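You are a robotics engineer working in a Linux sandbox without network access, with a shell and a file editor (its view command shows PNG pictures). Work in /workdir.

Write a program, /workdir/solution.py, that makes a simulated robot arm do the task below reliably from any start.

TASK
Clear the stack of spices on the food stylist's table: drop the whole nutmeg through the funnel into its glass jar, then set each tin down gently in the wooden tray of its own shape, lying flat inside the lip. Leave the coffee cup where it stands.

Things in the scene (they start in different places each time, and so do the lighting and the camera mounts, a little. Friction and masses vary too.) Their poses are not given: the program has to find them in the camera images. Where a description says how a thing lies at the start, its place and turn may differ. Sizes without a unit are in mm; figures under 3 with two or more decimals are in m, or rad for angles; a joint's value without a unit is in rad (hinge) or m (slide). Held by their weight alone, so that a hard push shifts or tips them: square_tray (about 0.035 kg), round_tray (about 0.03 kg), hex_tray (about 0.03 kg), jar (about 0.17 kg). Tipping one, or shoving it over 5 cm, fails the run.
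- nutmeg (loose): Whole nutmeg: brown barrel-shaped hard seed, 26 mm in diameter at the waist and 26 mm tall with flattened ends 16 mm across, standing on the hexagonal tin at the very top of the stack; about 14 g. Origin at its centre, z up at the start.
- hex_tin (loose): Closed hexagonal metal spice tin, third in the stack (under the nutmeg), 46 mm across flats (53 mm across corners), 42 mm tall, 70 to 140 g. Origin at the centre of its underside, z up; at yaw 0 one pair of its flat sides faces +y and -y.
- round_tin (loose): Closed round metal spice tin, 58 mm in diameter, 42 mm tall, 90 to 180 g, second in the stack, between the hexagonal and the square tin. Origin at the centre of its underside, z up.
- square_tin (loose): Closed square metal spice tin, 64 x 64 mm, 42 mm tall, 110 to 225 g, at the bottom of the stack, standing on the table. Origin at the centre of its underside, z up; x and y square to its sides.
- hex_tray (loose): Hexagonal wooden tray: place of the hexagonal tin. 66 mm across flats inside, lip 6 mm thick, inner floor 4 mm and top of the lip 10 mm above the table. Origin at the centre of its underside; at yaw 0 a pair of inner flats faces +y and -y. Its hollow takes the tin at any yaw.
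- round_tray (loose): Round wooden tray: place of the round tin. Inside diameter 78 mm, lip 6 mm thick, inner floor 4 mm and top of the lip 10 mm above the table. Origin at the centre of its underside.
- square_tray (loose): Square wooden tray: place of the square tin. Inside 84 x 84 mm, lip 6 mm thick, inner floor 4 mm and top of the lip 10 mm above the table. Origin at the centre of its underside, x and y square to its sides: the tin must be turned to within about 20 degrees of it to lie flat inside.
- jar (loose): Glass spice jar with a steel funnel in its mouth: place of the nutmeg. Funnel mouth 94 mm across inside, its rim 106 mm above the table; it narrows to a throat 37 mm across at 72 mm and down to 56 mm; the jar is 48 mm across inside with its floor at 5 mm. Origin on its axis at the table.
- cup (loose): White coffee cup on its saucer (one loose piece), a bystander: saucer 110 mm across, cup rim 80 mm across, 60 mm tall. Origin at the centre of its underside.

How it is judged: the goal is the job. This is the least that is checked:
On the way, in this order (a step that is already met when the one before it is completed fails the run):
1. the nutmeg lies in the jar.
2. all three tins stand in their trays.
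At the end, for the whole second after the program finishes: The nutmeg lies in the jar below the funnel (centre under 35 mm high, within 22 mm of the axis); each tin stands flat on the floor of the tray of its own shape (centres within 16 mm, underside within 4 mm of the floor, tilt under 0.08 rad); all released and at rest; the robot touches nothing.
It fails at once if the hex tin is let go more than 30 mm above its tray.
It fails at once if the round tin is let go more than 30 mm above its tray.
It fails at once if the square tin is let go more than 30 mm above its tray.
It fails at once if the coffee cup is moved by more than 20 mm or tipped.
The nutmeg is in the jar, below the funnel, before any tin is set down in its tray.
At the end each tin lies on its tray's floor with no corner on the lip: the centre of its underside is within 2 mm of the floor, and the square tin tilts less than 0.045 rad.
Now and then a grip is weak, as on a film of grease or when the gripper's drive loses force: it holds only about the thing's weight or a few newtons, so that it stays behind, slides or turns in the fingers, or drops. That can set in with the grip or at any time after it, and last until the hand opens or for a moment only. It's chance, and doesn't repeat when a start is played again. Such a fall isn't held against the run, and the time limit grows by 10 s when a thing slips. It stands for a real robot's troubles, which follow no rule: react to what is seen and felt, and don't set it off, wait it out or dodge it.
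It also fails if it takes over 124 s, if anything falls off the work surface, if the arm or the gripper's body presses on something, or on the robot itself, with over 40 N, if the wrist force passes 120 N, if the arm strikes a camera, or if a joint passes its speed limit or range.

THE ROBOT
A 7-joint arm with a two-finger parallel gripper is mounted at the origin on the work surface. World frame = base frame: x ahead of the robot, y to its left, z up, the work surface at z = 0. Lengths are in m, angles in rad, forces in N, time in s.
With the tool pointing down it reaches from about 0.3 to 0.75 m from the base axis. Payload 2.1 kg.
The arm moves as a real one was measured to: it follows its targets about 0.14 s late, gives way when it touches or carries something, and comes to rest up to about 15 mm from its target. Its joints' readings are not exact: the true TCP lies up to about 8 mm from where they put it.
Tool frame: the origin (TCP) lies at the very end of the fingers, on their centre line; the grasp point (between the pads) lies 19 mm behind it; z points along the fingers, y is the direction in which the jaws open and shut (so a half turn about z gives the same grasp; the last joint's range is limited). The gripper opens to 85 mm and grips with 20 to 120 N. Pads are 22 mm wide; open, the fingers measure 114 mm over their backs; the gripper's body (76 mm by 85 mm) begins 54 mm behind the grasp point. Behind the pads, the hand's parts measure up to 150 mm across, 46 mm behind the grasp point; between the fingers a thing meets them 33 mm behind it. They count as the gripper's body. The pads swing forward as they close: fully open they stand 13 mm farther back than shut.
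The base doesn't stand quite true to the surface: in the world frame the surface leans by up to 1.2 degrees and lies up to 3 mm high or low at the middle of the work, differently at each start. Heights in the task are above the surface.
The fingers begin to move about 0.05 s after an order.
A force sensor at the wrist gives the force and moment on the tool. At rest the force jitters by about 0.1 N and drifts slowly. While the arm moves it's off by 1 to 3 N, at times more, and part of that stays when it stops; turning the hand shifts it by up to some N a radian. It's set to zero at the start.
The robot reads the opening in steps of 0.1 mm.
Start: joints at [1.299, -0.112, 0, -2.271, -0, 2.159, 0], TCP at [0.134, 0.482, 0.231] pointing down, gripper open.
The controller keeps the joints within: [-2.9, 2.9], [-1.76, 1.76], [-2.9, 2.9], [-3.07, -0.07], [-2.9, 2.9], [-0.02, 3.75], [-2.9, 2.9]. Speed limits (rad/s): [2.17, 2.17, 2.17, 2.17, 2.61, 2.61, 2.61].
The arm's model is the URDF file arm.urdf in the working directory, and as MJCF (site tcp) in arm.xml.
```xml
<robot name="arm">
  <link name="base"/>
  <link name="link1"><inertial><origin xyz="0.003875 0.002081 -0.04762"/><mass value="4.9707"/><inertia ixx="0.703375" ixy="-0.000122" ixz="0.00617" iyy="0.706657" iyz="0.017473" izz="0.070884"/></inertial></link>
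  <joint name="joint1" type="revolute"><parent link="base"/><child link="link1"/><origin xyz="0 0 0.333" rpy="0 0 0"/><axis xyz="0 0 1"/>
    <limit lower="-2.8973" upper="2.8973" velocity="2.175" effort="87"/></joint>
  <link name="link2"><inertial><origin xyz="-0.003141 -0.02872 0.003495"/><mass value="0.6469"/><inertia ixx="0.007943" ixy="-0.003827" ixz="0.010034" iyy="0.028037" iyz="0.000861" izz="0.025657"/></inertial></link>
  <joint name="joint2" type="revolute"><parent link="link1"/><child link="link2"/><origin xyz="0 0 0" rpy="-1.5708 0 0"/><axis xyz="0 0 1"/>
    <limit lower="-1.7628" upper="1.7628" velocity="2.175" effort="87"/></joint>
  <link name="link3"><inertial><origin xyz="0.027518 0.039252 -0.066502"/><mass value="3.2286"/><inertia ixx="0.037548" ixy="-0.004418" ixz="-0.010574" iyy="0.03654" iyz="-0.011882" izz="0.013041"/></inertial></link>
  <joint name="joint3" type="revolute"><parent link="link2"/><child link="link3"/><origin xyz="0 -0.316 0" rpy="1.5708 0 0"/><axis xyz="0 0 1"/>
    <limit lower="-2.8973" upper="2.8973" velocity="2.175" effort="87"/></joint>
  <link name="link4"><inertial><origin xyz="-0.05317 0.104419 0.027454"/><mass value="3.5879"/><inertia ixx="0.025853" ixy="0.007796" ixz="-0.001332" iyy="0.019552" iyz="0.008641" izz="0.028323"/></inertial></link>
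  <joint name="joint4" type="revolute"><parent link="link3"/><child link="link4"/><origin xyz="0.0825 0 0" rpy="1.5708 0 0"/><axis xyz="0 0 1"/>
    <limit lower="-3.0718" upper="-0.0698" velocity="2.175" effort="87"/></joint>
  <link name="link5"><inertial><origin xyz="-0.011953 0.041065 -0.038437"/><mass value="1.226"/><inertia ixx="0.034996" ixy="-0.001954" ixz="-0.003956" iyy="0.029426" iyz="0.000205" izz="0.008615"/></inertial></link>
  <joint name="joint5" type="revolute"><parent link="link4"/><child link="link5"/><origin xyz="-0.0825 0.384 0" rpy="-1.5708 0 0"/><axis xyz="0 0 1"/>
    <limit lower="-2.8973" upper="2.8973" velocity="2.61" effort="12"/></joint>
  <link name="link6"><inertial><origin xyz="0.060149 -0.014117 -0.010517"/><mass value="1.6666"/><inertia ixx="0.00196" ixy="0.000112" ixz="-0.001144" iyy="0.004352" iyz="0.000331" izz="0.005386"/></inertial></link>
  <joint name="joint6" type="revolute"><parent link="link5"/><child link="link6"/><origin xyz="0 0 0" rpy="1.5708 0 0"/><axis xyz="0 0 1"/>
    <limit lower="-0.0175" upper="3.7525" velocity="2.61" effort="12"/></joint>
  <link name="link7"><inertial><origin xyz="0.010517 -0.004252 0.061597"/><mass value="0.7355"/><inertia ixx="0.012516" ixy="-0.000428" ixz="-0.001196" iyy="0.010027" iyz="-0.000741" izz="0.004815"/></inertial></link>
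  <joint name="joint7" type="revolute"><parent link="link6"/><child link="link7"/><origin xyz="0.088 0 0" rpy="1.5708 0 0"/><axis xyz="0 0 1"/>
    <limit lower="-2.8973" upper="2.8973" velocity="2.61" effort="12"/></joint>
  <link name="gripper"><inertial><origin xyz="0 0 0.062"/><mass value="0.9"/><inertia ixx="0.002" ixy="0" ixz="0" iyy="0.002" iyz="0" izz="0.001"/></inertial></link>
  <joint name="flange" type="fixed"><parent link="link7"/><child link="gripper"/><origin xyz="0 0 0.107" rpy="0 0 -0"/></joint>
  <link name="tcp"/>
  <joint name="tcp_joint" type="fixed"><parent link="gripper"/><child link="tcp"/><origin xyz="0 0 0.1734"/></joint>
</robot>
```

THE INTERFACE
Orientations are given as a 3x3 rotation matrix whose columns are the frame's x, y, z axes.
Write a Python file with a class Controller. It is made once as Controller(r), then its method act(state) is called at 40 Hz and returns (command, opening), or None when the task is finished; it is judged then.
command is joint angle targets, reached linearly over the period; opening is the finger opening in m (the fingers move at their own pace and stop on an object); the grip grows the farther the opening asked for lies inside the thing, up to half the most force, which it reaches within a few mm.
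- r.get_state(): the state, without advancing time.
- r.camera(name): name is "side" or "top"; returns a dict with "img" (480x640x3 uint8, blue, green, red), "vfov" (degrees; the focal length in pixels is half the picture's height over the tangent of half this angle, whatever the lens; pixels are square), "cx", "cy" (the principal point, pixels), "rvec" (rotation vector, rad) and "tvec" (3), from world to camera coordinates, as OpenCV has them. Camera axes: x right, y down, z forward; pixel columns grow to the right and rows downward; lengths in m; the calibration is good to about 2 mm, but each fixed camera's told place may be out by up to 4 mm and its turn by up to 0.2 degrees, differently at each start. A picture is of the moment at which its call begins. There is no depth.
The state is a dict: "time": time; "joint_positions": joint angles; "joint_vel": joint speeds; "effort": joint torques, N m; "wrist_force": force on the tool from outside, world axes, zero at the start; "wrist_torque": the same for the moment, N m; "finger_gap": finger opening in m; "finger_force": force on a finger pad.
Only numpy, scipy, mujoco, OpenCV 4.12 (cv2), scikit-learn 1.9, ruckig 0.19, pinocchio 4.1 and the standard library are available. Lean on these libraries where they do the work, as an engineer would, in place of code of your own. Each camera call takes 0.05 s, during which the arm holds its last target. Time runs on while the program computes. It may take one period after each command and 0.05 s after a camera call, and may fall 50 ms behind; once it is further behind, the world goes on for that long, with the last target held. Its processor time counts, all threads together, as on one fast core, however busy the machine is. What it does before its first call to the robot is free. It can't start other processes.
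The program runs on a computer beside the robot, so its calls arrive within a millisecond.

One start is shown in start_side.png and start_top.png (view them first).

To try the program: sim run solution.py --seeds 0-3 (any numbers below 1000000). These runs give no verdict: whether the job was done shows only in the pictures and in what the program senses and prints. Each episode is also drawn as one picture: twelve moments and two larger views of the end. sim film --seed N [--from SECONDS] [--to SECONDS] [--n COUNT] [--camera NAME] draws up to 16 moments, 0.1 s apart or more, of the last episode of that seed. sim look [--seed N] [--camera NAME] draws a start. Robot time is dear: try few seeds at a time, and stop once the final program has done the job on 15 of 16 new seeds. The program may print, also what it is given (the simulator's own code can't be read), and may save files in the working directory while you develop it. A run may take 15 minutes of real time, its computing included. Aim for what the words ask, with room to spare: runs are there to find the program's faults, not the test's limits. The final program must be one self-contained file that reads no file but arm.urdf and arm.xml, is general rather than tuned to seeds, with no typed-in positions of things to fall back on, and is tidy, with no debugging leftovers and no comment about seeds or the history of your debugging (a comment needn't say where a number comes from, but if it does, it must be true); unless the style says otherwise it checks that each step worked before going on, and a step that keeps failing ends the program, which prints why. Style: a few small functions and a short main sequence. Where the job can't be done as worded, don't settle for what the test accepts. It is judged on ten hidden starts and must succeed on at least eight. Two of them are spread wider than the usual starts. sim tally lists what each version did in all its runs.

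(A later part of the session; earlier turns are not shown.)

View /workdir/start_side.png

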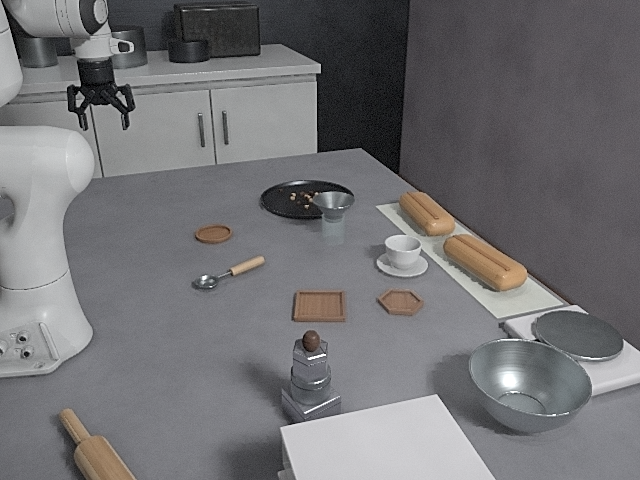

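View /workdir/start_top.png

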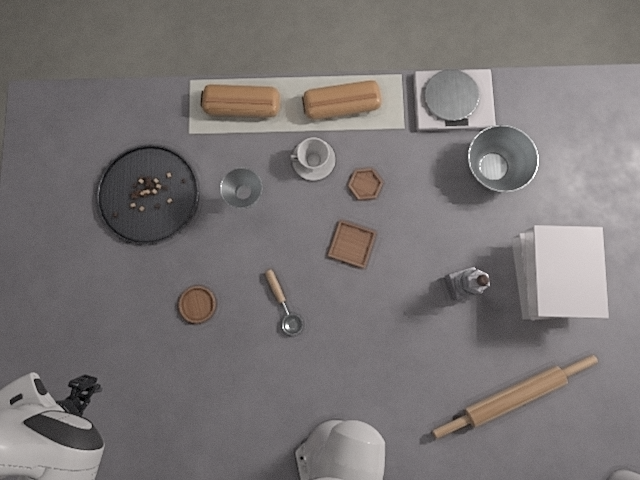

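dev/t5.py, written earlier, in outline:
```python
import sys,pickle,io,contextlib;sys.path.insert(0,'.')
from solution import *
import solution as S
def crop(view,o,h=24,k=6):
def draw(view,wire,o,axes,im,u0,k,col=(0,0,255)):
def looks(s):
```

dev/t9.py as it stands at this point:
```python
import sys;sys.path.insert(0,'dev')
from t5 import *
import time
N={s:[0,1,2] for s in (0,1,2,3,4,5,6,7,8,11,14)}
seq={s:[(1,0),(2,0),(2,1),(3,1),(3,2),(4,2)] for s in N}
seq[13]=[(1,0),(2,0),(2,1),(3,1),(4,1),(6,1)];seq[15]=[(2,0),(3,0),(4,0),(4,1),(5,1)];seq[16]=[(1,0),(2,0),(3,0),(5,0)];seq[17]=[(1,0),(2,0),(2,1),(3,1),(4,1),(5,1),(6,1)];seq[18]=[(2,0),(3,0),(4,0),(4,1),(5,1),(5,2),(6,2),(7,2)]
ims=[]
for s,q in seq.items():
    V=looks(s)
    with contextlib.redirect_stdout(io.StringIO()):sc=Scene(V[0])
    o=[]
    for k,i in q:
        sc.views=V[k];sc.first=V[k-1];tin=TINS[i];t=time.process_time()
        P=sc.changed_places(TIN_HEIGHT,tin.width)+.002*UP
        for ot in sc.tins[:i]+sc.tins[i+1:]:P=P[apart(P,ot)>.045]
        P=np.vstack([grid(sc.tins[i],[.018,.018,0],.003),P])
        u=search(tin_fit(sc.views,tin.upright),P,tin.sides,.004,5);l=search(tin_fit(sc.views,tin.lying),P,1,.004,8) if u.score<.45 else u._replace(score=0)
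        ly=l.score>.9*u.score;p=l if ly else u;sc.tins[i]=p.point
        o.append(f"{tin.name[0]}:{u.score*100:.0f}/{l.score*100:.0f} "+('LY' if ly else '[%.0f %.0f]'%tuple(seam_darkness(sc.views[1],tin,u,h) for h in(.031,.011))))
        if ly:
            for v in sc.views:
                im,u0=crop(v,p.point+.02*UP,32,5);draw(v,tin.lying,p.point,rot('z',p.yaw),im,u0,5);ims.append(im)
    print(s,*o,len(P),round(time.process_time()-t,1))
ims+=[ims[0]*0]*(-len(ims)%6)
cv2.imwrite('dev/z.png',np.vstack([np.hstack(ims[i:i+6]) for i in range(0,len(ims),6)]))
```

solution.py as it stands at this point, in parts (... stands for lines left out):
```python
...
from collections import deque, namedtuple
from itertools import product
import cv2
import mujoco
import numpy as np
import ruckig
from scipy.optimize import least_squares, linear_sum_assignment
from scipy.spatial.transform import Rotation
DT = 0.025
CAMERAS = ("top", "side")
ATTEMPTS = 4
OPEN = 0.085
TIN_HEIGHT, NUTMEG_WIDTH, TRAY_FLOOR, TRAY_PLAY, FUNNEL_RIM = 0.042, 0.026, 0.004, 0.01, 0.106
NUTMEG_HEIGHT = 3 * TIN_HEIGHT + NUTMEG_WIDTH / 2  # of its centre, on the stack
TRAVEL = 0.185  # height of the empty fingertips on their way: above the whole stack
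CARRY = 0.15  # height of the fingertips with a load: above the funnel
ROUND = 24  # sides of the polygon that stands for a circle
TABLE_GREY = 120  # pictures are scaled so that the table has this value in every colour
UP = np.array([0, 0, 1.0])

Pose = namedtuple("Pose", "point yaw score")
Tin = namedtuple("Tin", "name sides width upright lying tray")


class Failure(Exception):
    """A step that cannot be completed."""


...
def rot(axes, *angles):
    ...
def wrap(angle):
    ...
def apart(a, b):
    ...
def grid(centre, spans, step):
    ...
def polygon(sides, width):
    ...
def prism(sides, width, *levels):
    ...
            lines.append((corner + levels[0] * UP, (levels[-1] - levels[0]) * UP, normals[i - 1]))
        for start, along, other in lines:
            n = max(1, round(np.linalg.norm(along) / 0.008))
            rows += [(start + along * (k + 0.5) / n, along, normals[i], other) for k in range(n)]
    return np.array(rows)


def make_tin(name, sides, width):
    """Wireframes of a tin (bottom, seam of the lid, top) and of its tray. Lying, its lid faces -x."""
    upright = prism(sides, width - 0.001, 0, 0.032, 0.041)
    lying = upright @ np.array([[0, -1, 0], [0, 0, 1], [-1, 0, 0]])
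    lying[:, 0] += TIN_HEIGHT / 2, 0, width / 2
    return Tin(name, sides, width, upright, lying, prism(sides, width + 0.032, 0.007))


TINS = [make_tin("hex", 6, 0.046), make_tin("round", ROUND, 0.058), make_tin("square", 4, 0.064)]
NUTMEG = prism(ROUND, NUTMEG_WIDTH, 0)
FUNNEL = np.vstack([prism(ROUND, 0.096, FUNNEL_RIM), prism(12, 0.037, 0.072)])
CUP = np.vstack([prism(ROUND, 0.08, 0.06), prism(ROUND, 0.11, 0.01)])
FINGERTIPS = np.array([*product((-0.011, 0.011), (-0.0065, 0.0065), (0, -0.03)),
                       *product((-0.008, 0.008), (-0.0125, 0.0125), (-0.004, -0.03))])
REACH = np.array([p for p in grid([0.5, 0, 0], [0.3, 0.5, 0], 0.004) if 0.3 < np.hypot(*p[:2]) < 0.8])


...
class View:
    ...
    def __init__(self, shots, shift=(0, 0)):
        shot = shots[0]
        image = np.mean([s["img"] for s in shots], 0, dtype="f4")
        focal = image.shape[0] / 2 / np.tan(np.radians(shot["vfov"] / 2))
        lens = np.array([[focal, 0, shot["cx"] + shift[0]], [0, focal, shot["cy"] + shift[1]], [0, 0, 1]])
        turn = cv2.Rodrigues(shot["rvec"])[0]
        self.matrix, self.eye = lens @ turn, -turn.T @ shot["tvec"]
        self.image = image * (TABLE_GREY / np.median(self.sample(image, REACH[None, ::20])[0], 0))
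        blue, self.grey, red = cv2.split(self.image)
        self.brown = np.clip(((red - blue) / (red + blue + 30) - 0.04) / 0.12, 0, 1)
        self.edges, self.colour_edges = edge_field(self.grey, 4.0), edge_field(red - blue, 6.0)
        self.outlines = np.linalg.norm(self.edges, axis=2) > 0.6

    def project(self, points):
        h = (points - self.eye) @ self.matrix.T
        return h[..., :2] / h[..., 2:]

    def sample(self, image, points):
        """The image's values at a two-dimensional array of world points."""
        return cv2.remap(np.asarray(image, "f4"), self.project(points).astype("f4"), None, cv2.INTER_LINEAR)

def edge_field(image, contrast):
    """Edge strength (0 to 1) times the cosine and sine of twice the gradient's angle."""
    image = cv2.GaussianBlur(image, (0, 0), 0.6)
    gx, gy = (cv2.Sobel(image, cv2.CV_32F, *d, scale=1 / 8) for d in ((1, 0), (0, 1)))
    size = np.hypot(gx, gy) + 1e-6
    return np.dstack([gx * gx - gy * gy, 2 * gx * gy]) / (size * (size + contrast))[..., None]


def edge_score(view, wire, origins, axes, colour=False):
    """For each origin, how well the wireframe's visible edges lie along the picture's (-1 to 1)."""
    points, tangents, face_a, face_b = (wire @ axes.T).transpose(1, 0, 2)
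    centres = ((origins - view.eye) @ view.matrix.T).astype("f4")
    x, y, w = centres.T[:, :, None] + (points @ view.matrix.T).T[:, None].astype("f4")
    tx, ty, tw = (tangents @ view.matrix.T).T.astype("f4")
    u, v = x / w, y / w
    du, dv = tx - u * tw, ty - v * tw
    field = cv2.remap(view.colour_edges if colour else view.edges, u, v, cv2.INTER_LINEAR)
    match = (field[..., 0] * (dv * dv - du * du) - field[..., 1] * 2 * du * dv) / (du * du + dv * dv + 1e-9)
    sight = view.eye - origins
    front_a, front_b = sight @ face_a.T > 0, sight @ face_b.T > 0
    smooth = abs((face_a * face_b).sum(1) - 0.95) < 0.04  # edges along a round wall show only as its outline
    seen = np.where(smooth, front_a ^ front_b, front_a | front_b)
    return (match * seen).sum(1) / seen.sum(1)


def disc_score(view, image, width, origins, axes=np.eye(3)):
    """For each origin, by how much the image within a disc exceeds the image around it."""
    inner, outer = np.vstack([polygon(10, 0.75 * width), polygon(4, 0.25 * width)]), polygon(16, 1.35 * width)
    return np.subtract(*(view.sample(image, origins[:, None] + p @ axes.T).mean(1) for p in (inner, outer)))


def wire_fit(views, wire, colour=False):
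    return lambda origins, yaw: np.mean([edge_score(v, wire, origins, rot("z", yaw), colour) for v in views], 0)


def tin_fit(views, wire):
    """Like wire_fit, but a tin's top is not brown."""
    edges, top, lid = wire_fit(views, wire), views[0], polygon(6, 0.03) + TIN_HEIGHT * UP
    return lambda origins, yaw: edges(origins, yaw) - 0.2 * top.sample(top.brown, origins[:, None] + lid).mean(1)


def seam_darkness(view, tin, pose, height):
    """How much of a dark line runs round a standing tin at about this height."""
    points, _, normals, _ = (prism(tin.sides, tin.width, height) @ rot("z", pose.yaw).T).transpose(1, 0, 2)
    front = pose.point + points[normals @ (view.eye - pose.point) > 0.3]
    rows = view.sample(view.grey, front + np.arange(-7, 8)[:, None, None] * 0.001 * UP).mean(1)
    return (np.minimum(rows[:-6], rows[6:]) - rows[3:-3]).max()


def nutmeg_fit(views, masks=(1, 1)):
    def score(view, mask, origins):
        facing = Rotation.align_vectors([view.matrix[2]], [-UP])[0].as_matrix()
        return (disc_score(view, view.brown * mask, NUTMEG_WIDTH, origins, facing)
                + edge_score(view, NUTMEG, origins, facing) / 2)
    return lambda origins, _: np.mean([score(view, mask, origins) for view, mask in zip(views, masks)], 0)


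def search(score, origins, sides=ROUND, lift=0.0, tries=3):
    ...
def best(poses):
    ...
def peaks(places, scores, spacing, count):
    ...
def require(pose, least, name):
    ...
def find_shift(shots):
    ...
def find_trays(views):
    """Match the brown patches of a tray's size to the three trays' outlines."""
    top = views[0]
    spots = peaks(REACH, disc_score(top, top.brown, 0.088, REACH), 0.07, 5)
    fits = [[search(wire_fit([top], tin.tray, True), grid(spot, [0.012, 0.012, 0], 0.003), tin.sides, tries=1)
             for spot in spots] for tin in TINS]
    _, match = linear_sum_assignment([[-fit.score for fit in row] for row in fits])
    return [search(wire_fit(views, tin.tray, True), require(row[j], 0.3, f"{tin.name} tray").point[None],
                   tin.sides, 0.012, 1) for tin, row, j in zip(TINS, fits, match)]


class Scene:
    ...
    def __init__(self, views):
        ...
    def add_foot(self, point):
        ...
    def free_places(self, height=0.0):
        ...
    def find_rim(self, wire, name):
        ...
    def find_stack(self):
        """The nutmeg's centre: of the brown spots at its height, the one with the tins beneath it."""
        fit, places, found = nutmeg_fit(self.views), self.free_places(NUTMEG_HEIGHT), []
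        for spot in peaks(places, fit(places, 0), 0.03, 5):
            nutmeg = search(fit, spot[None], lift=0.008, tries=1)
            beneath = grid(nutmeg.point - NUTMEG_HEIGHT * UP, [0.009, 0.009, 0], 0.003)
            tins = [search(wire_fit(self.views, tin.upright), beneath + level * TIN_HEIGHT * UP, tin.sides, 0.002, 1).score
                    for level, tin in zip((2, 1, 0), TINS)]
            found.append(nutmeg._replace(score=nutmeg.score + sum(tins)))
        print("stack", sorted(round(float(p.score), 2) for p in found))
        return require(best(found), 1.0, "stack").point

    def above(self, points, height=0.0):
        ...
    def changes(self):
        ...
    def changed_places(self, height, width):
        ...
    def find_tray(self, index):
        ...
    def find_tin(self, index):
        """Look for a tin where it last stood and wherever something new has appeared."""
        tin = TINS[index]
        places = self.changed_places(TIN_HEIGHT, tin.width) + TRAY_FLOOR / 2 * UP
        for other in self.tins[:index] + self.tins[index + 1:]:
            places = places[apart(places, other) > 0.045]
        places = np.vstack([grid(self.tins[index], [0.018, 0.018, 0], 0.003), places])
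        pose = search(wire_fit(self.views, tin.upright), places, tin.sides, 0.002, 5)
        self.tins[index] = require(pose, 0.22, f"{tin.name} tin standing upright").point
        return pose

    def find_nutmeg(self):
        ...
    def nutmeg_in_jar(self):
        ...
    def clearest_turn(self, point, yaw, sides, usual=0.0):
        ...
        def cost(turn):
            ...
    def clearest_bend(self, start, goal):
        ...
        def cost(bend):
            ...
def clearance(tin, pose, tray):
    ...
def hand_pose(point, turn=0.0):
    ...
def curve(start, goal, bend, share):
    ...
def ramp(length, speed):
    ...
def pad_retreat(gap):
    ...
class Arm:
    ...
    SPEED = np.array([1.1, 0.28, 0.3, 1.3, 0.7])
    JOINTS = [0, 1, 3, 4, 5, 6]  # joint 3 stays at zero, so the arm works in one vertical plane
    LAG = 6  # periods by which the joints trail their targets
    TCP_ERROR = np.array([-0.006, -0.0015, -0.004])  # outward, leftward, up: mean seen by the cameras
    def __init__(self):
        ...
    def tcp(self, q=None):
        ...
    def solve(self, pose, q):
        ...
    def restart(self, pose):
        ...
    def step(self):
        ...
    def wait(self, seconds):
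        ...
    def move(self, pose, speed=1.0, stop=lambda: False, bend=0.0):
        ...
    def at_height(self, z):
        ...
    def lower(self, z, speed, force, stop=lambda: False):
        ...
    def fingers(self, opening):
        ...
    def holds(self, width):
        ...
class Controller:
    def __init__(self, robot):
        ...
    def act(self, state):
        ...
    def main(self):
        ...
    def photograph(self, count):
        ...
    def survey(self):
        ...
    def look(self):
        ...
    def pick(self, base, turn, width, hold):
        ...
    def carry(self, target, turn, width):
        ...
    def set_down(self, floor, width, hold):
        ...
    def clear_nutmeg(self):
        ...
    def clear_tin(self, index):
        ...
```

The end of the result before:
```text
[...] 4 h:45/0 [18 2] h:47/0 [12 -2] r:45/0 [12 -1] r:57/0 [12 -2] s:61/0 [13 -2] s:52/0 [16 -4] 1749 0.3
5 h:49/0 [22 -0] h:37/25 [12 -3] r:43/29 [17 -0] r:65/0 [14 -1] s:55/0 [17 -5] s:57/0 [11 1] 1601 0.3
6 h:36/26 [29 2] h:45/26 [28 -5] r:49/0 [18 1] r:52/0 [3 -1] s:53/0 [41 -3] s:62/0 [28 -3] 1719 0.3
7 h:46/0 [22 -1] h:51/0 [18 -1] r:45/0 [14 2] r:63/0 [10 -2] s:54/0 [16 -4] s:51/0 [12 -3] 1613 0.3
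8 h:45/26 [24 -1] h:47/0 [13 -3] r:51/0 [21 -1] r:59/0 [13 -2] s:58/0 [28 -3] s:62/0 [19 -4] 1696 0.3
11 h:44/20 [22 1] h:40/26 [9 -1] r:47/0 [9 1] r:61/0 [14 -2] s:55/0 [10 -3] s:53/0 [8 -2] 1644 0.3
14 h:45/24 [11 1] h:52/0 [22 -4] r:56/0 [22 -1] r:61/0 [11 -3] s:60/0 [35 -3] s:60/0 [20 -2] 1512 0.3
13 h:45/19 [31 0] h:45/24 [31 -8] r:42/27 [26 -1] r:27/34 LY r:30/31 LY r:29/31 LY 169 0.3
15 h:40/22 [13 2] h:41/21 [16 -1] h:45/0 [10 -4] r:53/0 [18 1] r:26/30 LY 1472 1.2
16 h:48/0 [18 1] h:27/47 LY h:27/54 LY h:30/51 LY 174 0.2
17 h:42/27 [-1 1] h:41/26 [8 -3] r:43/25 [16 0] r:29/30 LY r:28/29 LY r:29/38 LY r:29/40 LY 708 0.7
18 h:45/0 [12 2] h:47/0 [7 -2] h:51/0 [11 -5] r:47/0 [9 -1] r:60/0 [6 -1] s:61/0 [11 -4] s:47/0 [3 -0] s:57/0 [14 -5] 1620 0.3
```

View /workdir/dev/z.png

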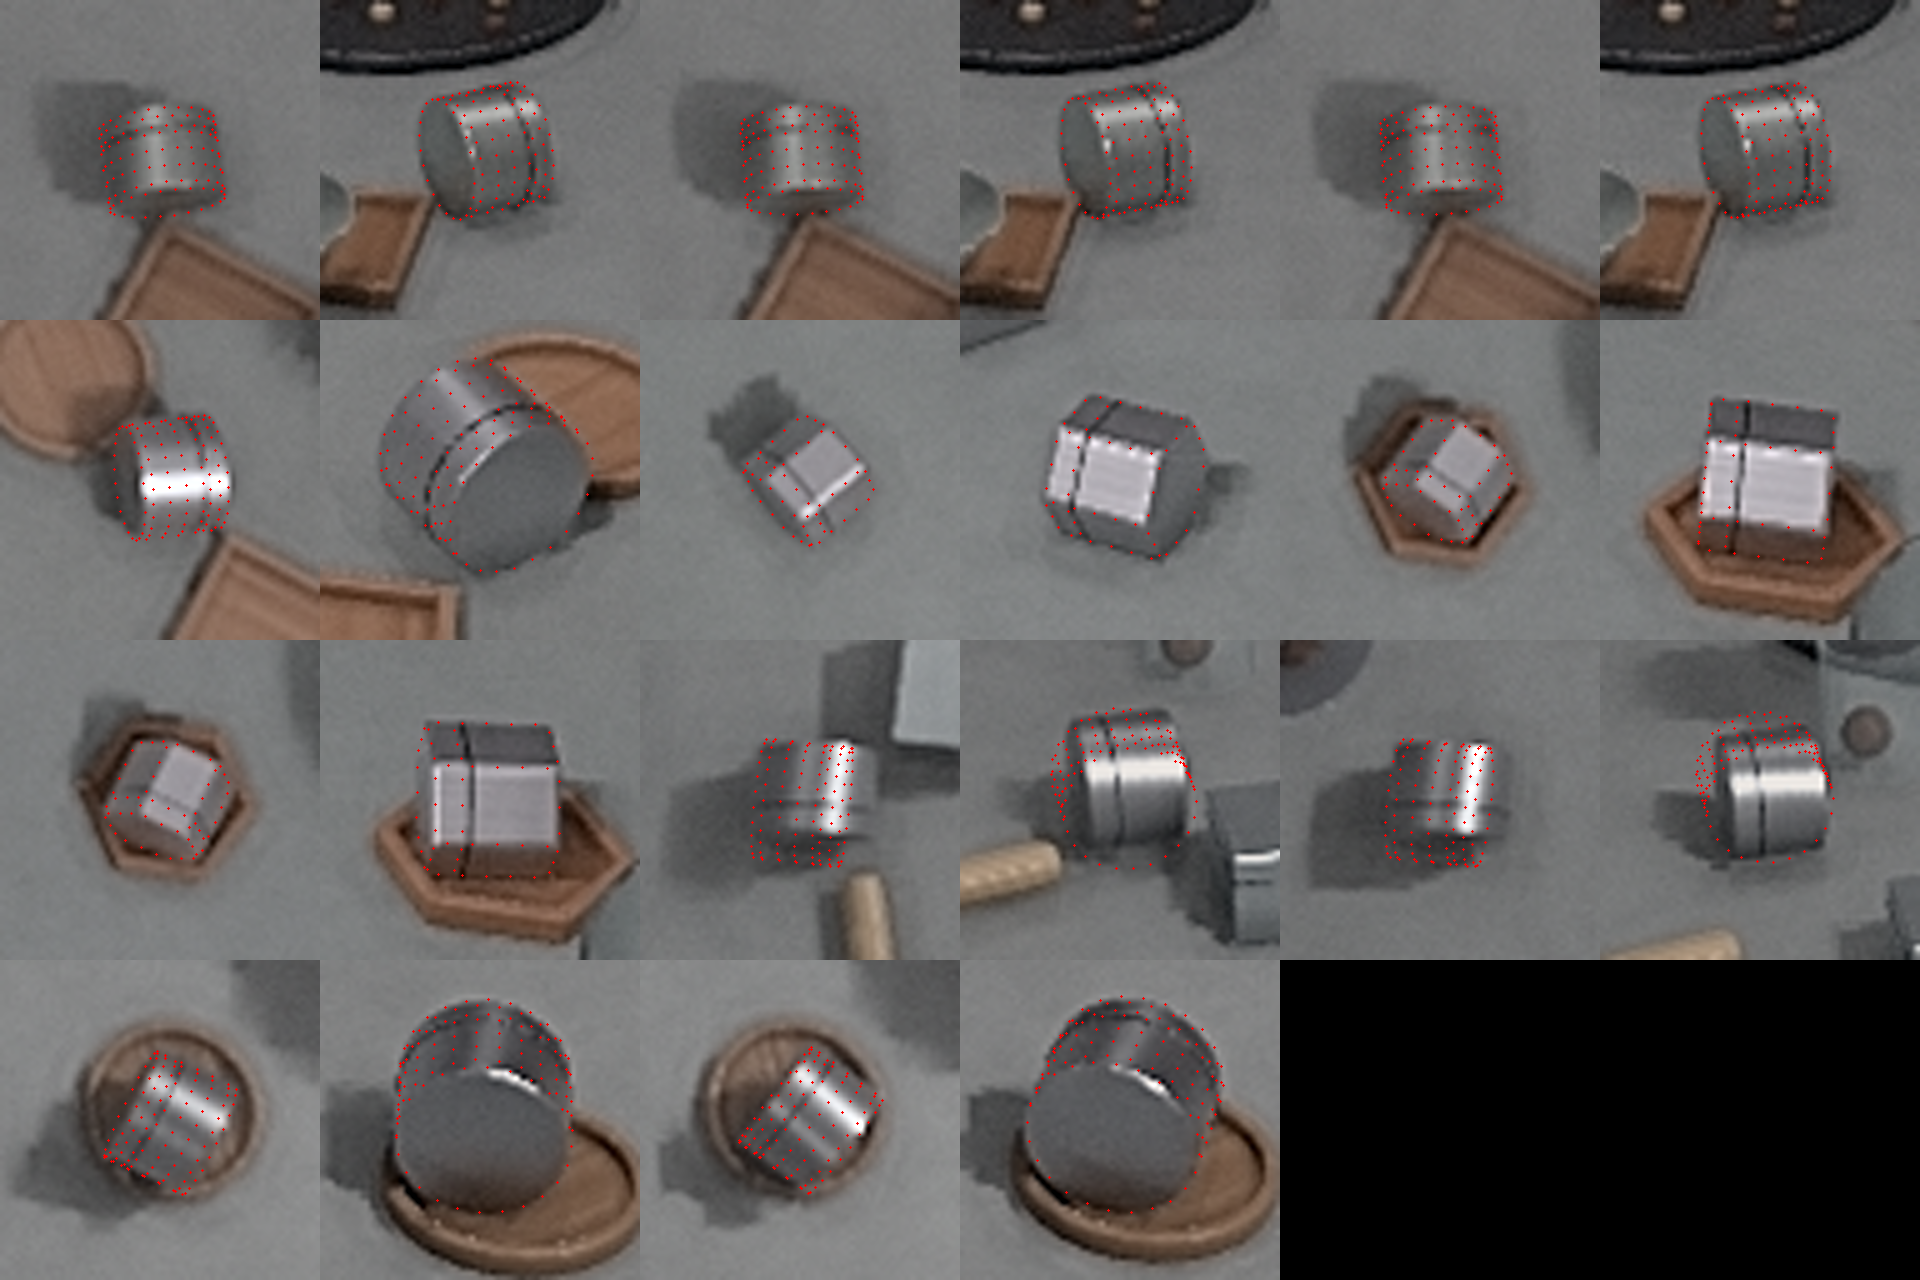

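```bash
cd /workdir; cat > dev/t10.py <<'E'
import sys;sys.path.insert(0,'dev')
from t5 import *
V=looks(17);tin=TINS[1];ims=[]
for k,c in((3,[.452,.13,0]),(4,[.452,.206,0])):
  for vs in(V[k],V[k][:1],V[k][1:]):
    P=grid(c,[.03,.03,.01],.003);f=wire_fit(vs,tin.lying)
    r=[(f(P,y).max(),y,P[f(P,y).argmax()]*1e3) for y in np.radians([-10,-5,0,5,10,90,180,270])];print([(round(float(a),2),round(np.degrees(b)),c_) for a,b,c_ in r]);print()
w=tin.lying;print(len(w),np.unique((w[:,2]*w[:,3]).sum(1).round(3),return_counts=True))
E
python dev/t10.py
```

```text
[(0.21, -10, array([446., 121.,   9.])), (0.22, -5, array([446., 136.,  -9.])), (0.25, 0, array([443., 127.,  -3.])), (0.19, 5, array([443., 139.,  -9.])), (0.16, 10, array([428., 133.,  -6.])), (0.25, 90, array([437., 115.,  -3.])), (0.21, 180, array([446., 109.,   6.])), (0.21, 270, array([437., 115.,  -3.]))]

[(0.23, -10, array([449., 124.,  -6.])), (0.3, -5, array([446., 112.,  -9.])), (0.3, 0, array([443., 112.,   3.])), (0.24, 5, array([443., 118.,   3.])), (0.23, 10, array([428., 133.,   9.])), (0.3, 90, array([437., 115.,   0.])), (0.23, 180, array([446., 112.,  -9.])), (0.23, 270, array([455., 127.,   3.]))]

[(0.29, -10, array([443., 115.,  -6.])), (0.29, -5, array([440., 112.,   3.])), (0.34, 0, array([443., 133.,  -6.])), (0.26, 5, array([434., 103.,   9.])), (0.18, 10, array([431., 100.,   9.])), (0.29, 90, array([449., 121.,  -9.])), (0.34, 180, array([449., 115.,   3.])), (0.28, 270, array([446., 109.,  -3.]))]

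[(0.21, -10, array([446., 194.,   6.])), (0.22, -5, array([449., 215.,  -6.])), (0.22, 0, array([446., 212.,  -3.])), (0.16, 5, array([446., 221.,  -9.])), (0.15, 10, array([431., 221.,  -9.])), (0.28, 90, array([443., 203.,  -6.])), (0.18, 180, array([449., 221.,  -9.])), (0.23, 270, array([443., 203.,  -6.]))]

[(0.19, -10, array([452., 212.,  -3.])), (0.23, -5, array([449., 212.,   6.])), (0.26, 0, array([422., 233.,  -9.])), (0.26, 5, array([422., 236.,  -9.])), (0.23, 10, array([425., 236.,  -9.])), (0.32, 90, array([440., 200.,   9.])), (0.23, 180, array([422., 233.,  -3.])), (0.24, 270, array([440., 200.,   9.]))]

[(0.33, -10, array([443., 182.,   0.])), (0.3, -5, array([449., 218.,  -9.])), (0.35, 0, array([440., 185.,   9.])), (0.28, 5, array([437., 182.,   9.])), (0.21, 10, array([434., 182.,   9.])), (0.32, 90, array([455., 227.,  -6.])), (0.27, 180, array([440., 182.,   9.])), (0.3, 270, array([455., 230.,  -6.]))]

192 (array([0.  , 0.97, 1.  ]), array([ 48, 120,  24]))
```

```bash
cd /workdir; cat > dev/t10.py <<'E'
import sys;sys.path.insert(0,'dev')
from t5 import *
tin=TINS[1];C=[(17,3,[.452,.13,0],0),(17,4,[.452,.206,0],0),(13,4,[.6,.215,0],185),(13,6,[.6,.23,0],180),(15,5,[.6,-.255,0],100),(17,6,[.55,-.25,0],-30)]
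L={s:looks(s) for s in(13,15,17)}
for con,bl in((4,0),(2,0),(1,0),(4,.7),(2,.7),(1,.7),(2,1.)):
  o=[]
  for s,k,c,y in C:
    V=L[s][k]
    for v in V:
        v.edges=edge_field(v.grey,con)
        if bl:v.edges=cv2.GaussianBlur(v.edges,(0,0),bl)
    P=grid(c,[.036,.036,0],.004);p=search(tin_fit(V,tin.lying),P,1,.004,10);u=search(tin_fit(V,tin.upright),P,24,.004,5)
    o.append(f'{np.degrees(p.yaw):.0f}({y}) {p.point[0]*1e3:.0f},{p.point[1]*1e3:.0f} {p.score:.2f}/{u.score:.2f} |')
  print(con,bl,*o)
E
OMP_NUM_THREADS=1 python dev/t10.py
```

```text
4 0 85(0) 439,116 0.30/0.30 | 87(0) 443,202 0.32/0.29 | 185(185) 590,191 0.31/0.30 | 247(180) 595,215 0.30/0.29 | 97(100) 602,-259 0.29/0.20 | 233(-30) 549,-253 0.40/0.28 |
2 0 85(0) 439,116 0.34/0.35 | 87(0) 443,202 0.37/0.34 | 185(185) 590,191 0.36/0.35 | 247(180) 597,215 0.36/0.35 | 97(100) 603,-259 0.35/0.23 | 233(-30) 549,-253 0.45/0.32 |
1 0 258(0) 443,115 0.37/0.39 | 87(0) 443,201 0.40/0.39 | 185(185) 590,191 0.40/0.40 | 247(180) 597,215 0.40/0.39 | 97(100) 603,-259 0.38/0.26 | 233(-30) 549,-253 0.49/0.35 |
4 0.7 83(0) 441,116 0.26/0.27 | 87(0) 443,202 0.28/0.25 | 247(185) 596,216 0.26/0.27 | 247(180) 596,215 0.27/0.27 | 97(100) 601,-259 0.24/0.16 | 235(-30) 548,-253 0.32/0.26 |
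2 0.7 83(0) 441,116 0.30/0.32 | 87(0) 443,202 0.31/0.30 | 247(185) 596,216 0.31/0.32 | 247(180) 596,215 0.32/0.32 | 97(100) 602,-259 0.29/0.20 | 235(-30) 548,-253 0.36/0.30 |
1 0.7 257(0) 443,114 0.33/0.35 | 87(0) 443,202 0.34/0.34 | 263(185) 600,227 0.36/0.36 | 247(180) 596,215 0.36/0.35 | 97(100) 602,-259 0.32/0.23 | 235(-30) 548,-253 0.39/0.33 |
2 1.0 82(0) 442,115 0.27/0.30 | 87(0) 444,203 0.28/0.28 | 253(185) 597,220 0.29/0.30 | 252(180) 597,217 0.30/0.30 | 97(100) 601,-258 0.26/0.19 | 235(-30) 548,-253 0.31/0.29 |
```

```bash
cd /workdir; cat > dev/t10.py <<'E'
import sys;sys.path.insert(0,'dev')
from t5 import *
C=[(17,3,[.452,.13,0],0,1),(17,4,[.452,.206,0],0,1),(13,4,[.6,.215,0],185,1),(13,6,[.6,.23,0],180,1),(15,5,[.6,-.255,0],100,1),(17,6,[.55,-.25,0],-30,1),(16,2,[.49,-.11,0],0,0)]
L={s:looks(s) for s in(13,15,16,17)}
def line_field(image,contrast):
    image=cv2.GaussianBlur(image,(0,0),.6)
    xx,yy,xy=(cv2.Sobel(image,cv2.CV_32F,*d,scale=1/4) for d in((2,0),(0,2),(1,1)))
    f=np.dstack([xx-yy,2*xy])*(xx+yy>0)[...,None]
    return f/(np.linalg.norm(f,axis=2,keepdims=True)+contrast)
for con,w in((4,0),(4,.5),(4,1),(8,.5),(8,1),(2,.5)):
  o=[]
  for s,k,c,y,i in C:
    V=L[s][k];tin=TINS[i]
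    for v in V:v.colour_edges=line_field(v.grey,con)
    seam=tin.lying[abs(tin.lying[:,0,0]+.011)<1e-4].copy();seam[:,0,0]=-.0095
    seam=seam[abs(seam[:,1,0])<1e-6]
    f=lambda o,y:tin_fit(V,tin.lying)(o,y)+w*wire_fit(V,seam,True)(o,y)
    P=grid(c,[.036,.036,0],.004);p=search(f,P,1,.004,10);u=search(tin_fit(V,tin.upright),P,24,.004,5)
    o.append(f'{np.degrees(p.yaw):.0f}({y}) {p.point[0]*1e3:.0f},{p.point[1]*1e3:.0f} {p.score:.2f}/{u.score:.2f} |')
  print(con,w,*o)
E
OMP_NUM_THREADS=1 python dev/t10.py
```

```text
4 0 85(0) 439,116 0.30/0.30 | 87(0) 443,202 0.32/0.29 | 185(185) 590,191 0.31/0.30 | 247(180) 595,215 0.30/0.29 | 97(100) 602,-259 0.29/0.20 | 233(-30) 549,-253 0.40/0.28 | 317(0) 483,-117 0.47/0.20 |
4 0.5 0(0) 444,133 0.42/0.30 | 85(0) 452,200 0.47/0.29 | 185(185) 589,192 0.54/0.30 | 185(180) 589,192 0.52/0.29 | 97(100) 601,-258 0.51/0.20 | 233(-30) 549,-254 0.61/0.28 | 315(0) 483,-119 0.71/0.20 |
4 1 2(0) 444,133 0.62/0.30 | 85(0) 452,200 0.67/0.29 | 187(185) 589,192 0.78/0.30 | 187(180) 589,192 0.75/0.29 | 98(100) 594,-269 0.69/0.20 | 233(-30) 549,-254 0.83/0.28 | 315(0) 483,-119 0.99/0.20 |
8 0.5 85(0) 441,117 0.40/0.30 | 87(0) 444,202 0.44/0.29 | 185(185) 589,192 0.50/0.30 | 185(180) 589,192 0.48/0.29 | 97(100) 602,-258 0.48/0.20 | 233(-30) 549,-254 0.57/0.28 | 315(0) 483,-119 0.68/0.20 |
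8 1 2(0) 443,130 0.54/0.30 | 85(0) 452,200 0.62/0.29 | 187(185) 589,192 0.70/0.30 | 187(180) 589,192 0.67/0.29 | 97(100) 601,-258 0.69/0.20 | 233(-30) 549,-254 0.75/0.28 | 315(0) 483,-119 0.92/0.20 |
2 0.5 2(0) 444,133 0.45/0.30 | 85(0) 452,200 0.48/0.29 | 185(185) 589,192 0.57/0.30 | 185(180) 589,192 0.55/0.29 | 97(100) 601,-258 0.54/0.20 | 233(-30) 549,-254 0.64/0.28 | 315(0) 483,-119 0.74/0.20 |
```

```bash
cd /workdir; python - <<'E'
exec(open('dev/ed.py').read())
between('def make_tin','\n\nTINS = [','''def make_tin(name, sides, width):
    """Wireframes of a tin's body and its lid's seam in each posture, and of its tray."""
    body, seam = prism(sides, width - 0.001, 0, 0.041), prism(sides, width, 0.0305)
    seam[:, 3] = seam[:, 2]  # seen only on the walls that face the camera

    def posed(axes, origin):
        return [wire @ axes.T + np.outer([1, 0, 0, 0], origin) for wire in (body, seam)]
    postures = {"upright": (body, seam),
                "inverted": posed(rot("x", np.pi), TIN_HEIGHT * UP),
                "lying": posed(rot("zy", -np.pi / 2, -np.pi / 2), [TIN_HEIGHT / 2, 0, width / 2])}  # lid towards -x
    return Tin(name, sides, width, postures, prism(sides, width + 0.032, 0.007))
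''')
rep('"name sides width upright lying tray"','"name sides width postures tray"')
between('def tin_fit','def nutmeg_fit','''def tin_fit(views, tin, posture="upright"):
    """A tin shows its edges and the dark seam of its lid, and its top is not brown."""
    (body, seam), top, lid = tin.postures[posture], views[0], polygon(6, 0.03) + TIN_HEIGHT * UP
    return lambda origins, yaw: (wire_fit(views, body)(origins, yaw)
                                 + 0.4 * wire_fit(views, seam, "dark lines")(origins, yaw)
                                 - 0.2 * top.sample(top.brown, origins[:, None] + lid).mean(1))


''')
s=s.replace('wire_fit(self.views, tin.upright)','tin_fit(self.views, tin)')
s=s.replace('tin.tray, True)','tin.tray, "colour edges")')
between('        self.edges, self.colour_edges','\n\n    def project','''        self.fields = {"edges": edge_field(self.grey, 4.0), "colour edges": edge_field(red - blue, 6.0),
                       "dark lines": line_field(self.grey, 4.0)}
        self.outlines = np.linalg.norm(self.fields["edges"], axis=2) > 0.6''')
rep('def edge_score(view, wire, origins, axes, colour=False):','''def line_field(image, contrast):
    """The same as edge_field, for thin dark lines."""
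    lines = cv2.GaussianBlur(cv2.morphologyEx(image, cv2.MORPH_BLACKHAT, np.ones((3, 3))), (0, 0), 0.7)
    xx, yy, xy = (cv2.Sobel(lines, cv2.CV_32F, *d, scale=1 / 4) for d in ((2, 0), (0, 2), (1, 1)))
    field = np.dstack([yy - xx, -2 * xy]) * (xx + yy < 0)[..., None]
    return field / (np.linalg.norm(field, axis=2, keepdims=True) + contrast)


def edge_score(view, wire, origins, axes, kind="edges"):''')
rep('view.colour_edges if colour else view.edges','view.fields[kind]')
rep('def wire_fit(views, wire, colour=False)','def wire_fit(views, wire, kind="edges")')
rep('rot("z", yaw), colour)','rot("z", yaw), kind)')
rep('/ seen.sum(1)','/ np.maximum(seen.sum(1), 1)')
save()
t=open('dev/t9.py').read()
i=t.index("        u=search");j=t.index("    print(s,*o")
t=t[:i]+'''        F={n:search(tin_fit(sc.views,tin,n),P,1 if n=='lying' else tin.sides,.004,8 if n=='lying' else 4) for n in tin.postures}
        n=max(F,key=lambda n:F[n].score);p=F[n];sc.tins[i]=p.point
        o.append(f"{tin.name[0]}:"+'/'.join('%d'%(100*f.score) for f in F.values())+' '+(n if n!='upright' else ''))
        if n!='upright':
            for v in sc.views:
                im,u0=crop(v,p.point+.02*UP,32,5);draw(v,tin.postures[n][1],p.point,rot('z',p.yaw),im,u0,5);w=tin.postures[n][0];draw(v,w[(w[:,2]*w[:,3]).sum(1)<.9],p.point,rot('z',p.yaw),im,u0,5,(0,255,0));ims.append(im)
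'''+t[j:]
open('dev/t9.py','w').write(t)
E
OMP_NUM_THREADS=1 python dev/t9.py
```

View /workdir/dev/z.png

```text
0 h:63/56/39  h:48/48/30 inverted r:68/54/36  r:79/71/34  s:61/58/32  s:68/55/28  1685 1.2
1 h:51/44/30  h:51/40/27  r:71/59/33  r:75/66/29  s:74/63/37  s:69/59/28  1664 1.2
2 h:60/51/38  h:56/49/33  r:61/49/29  r:64/57/27  s:52/52/39 inverted s:67/62/43  1806 1.2
3 h:60/51/34  h:54/47/34  r:71/58/36  r:63/54/29  s:63/62/29  s:69/69/44 inverted 1688 1.1
4 h:60/55/30  h:58/48/33  r:62/54/33  r:73/60/34  s:75/69/34  s:59/59/41  1749 1.2
5 h:63/49/28  h:44/36/31  r:57/47/34  r:85/71/38  s:67/58/34  s:61/60/40  1601 1.1
6 h:48/37/31  h:56/43/31  r:67/53/34  r:62/57/31  s:68/57/34  s:75/63/35  1719 1.2
7 h:54/47/28  h:59/49/30  r:62/50/27  r:78/65/35  s:68/57/32  s:67/48/26  1613 1.1
8 h:64/44/30  h:54/52/32  r:71/55/31  r:72/61/36  s:71/56/37  s:68/65/38  1696 1.2
11 h:51/48/23  h:45/42/29  r:63/55/33  r:75/64/40  s:69/64/33  s:60/62/34 inverted 1644 1.2
14 h:51/46/29  h:60/51/31  r:74/62/33  r:78/65/34  s:79/63/33  s:74/59/46  1512 1.1
13 h:60/44/24  h:54/47/30  r:55/45/28  r:27/32/56 lying r:31/34/55 lying r:31/34/54 lying 169 0.3
15 h:55/48/27  h:53/42/25  h:49/48/35  r:73/61/32  r:26/29/53 lying 1472 1.3
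16 h:54/50/29  h:32/33/67 lying h:32/35/77 lying h:35/35/69 lying 174 0.3
17 h:47/44/30  h:44/40/30  r:59/45/27  r:30/31/46 lying r:28/32/46 lying r:38/38/57 lying r:33/40/57 lying 708 0.7
18 h:59/46/32  h:53/47/34  h:61/55/32  r:68/57/36  r:72/62/37  s:79/68/47  s:56/56/32  s:74/58/23  1615 1.1
```

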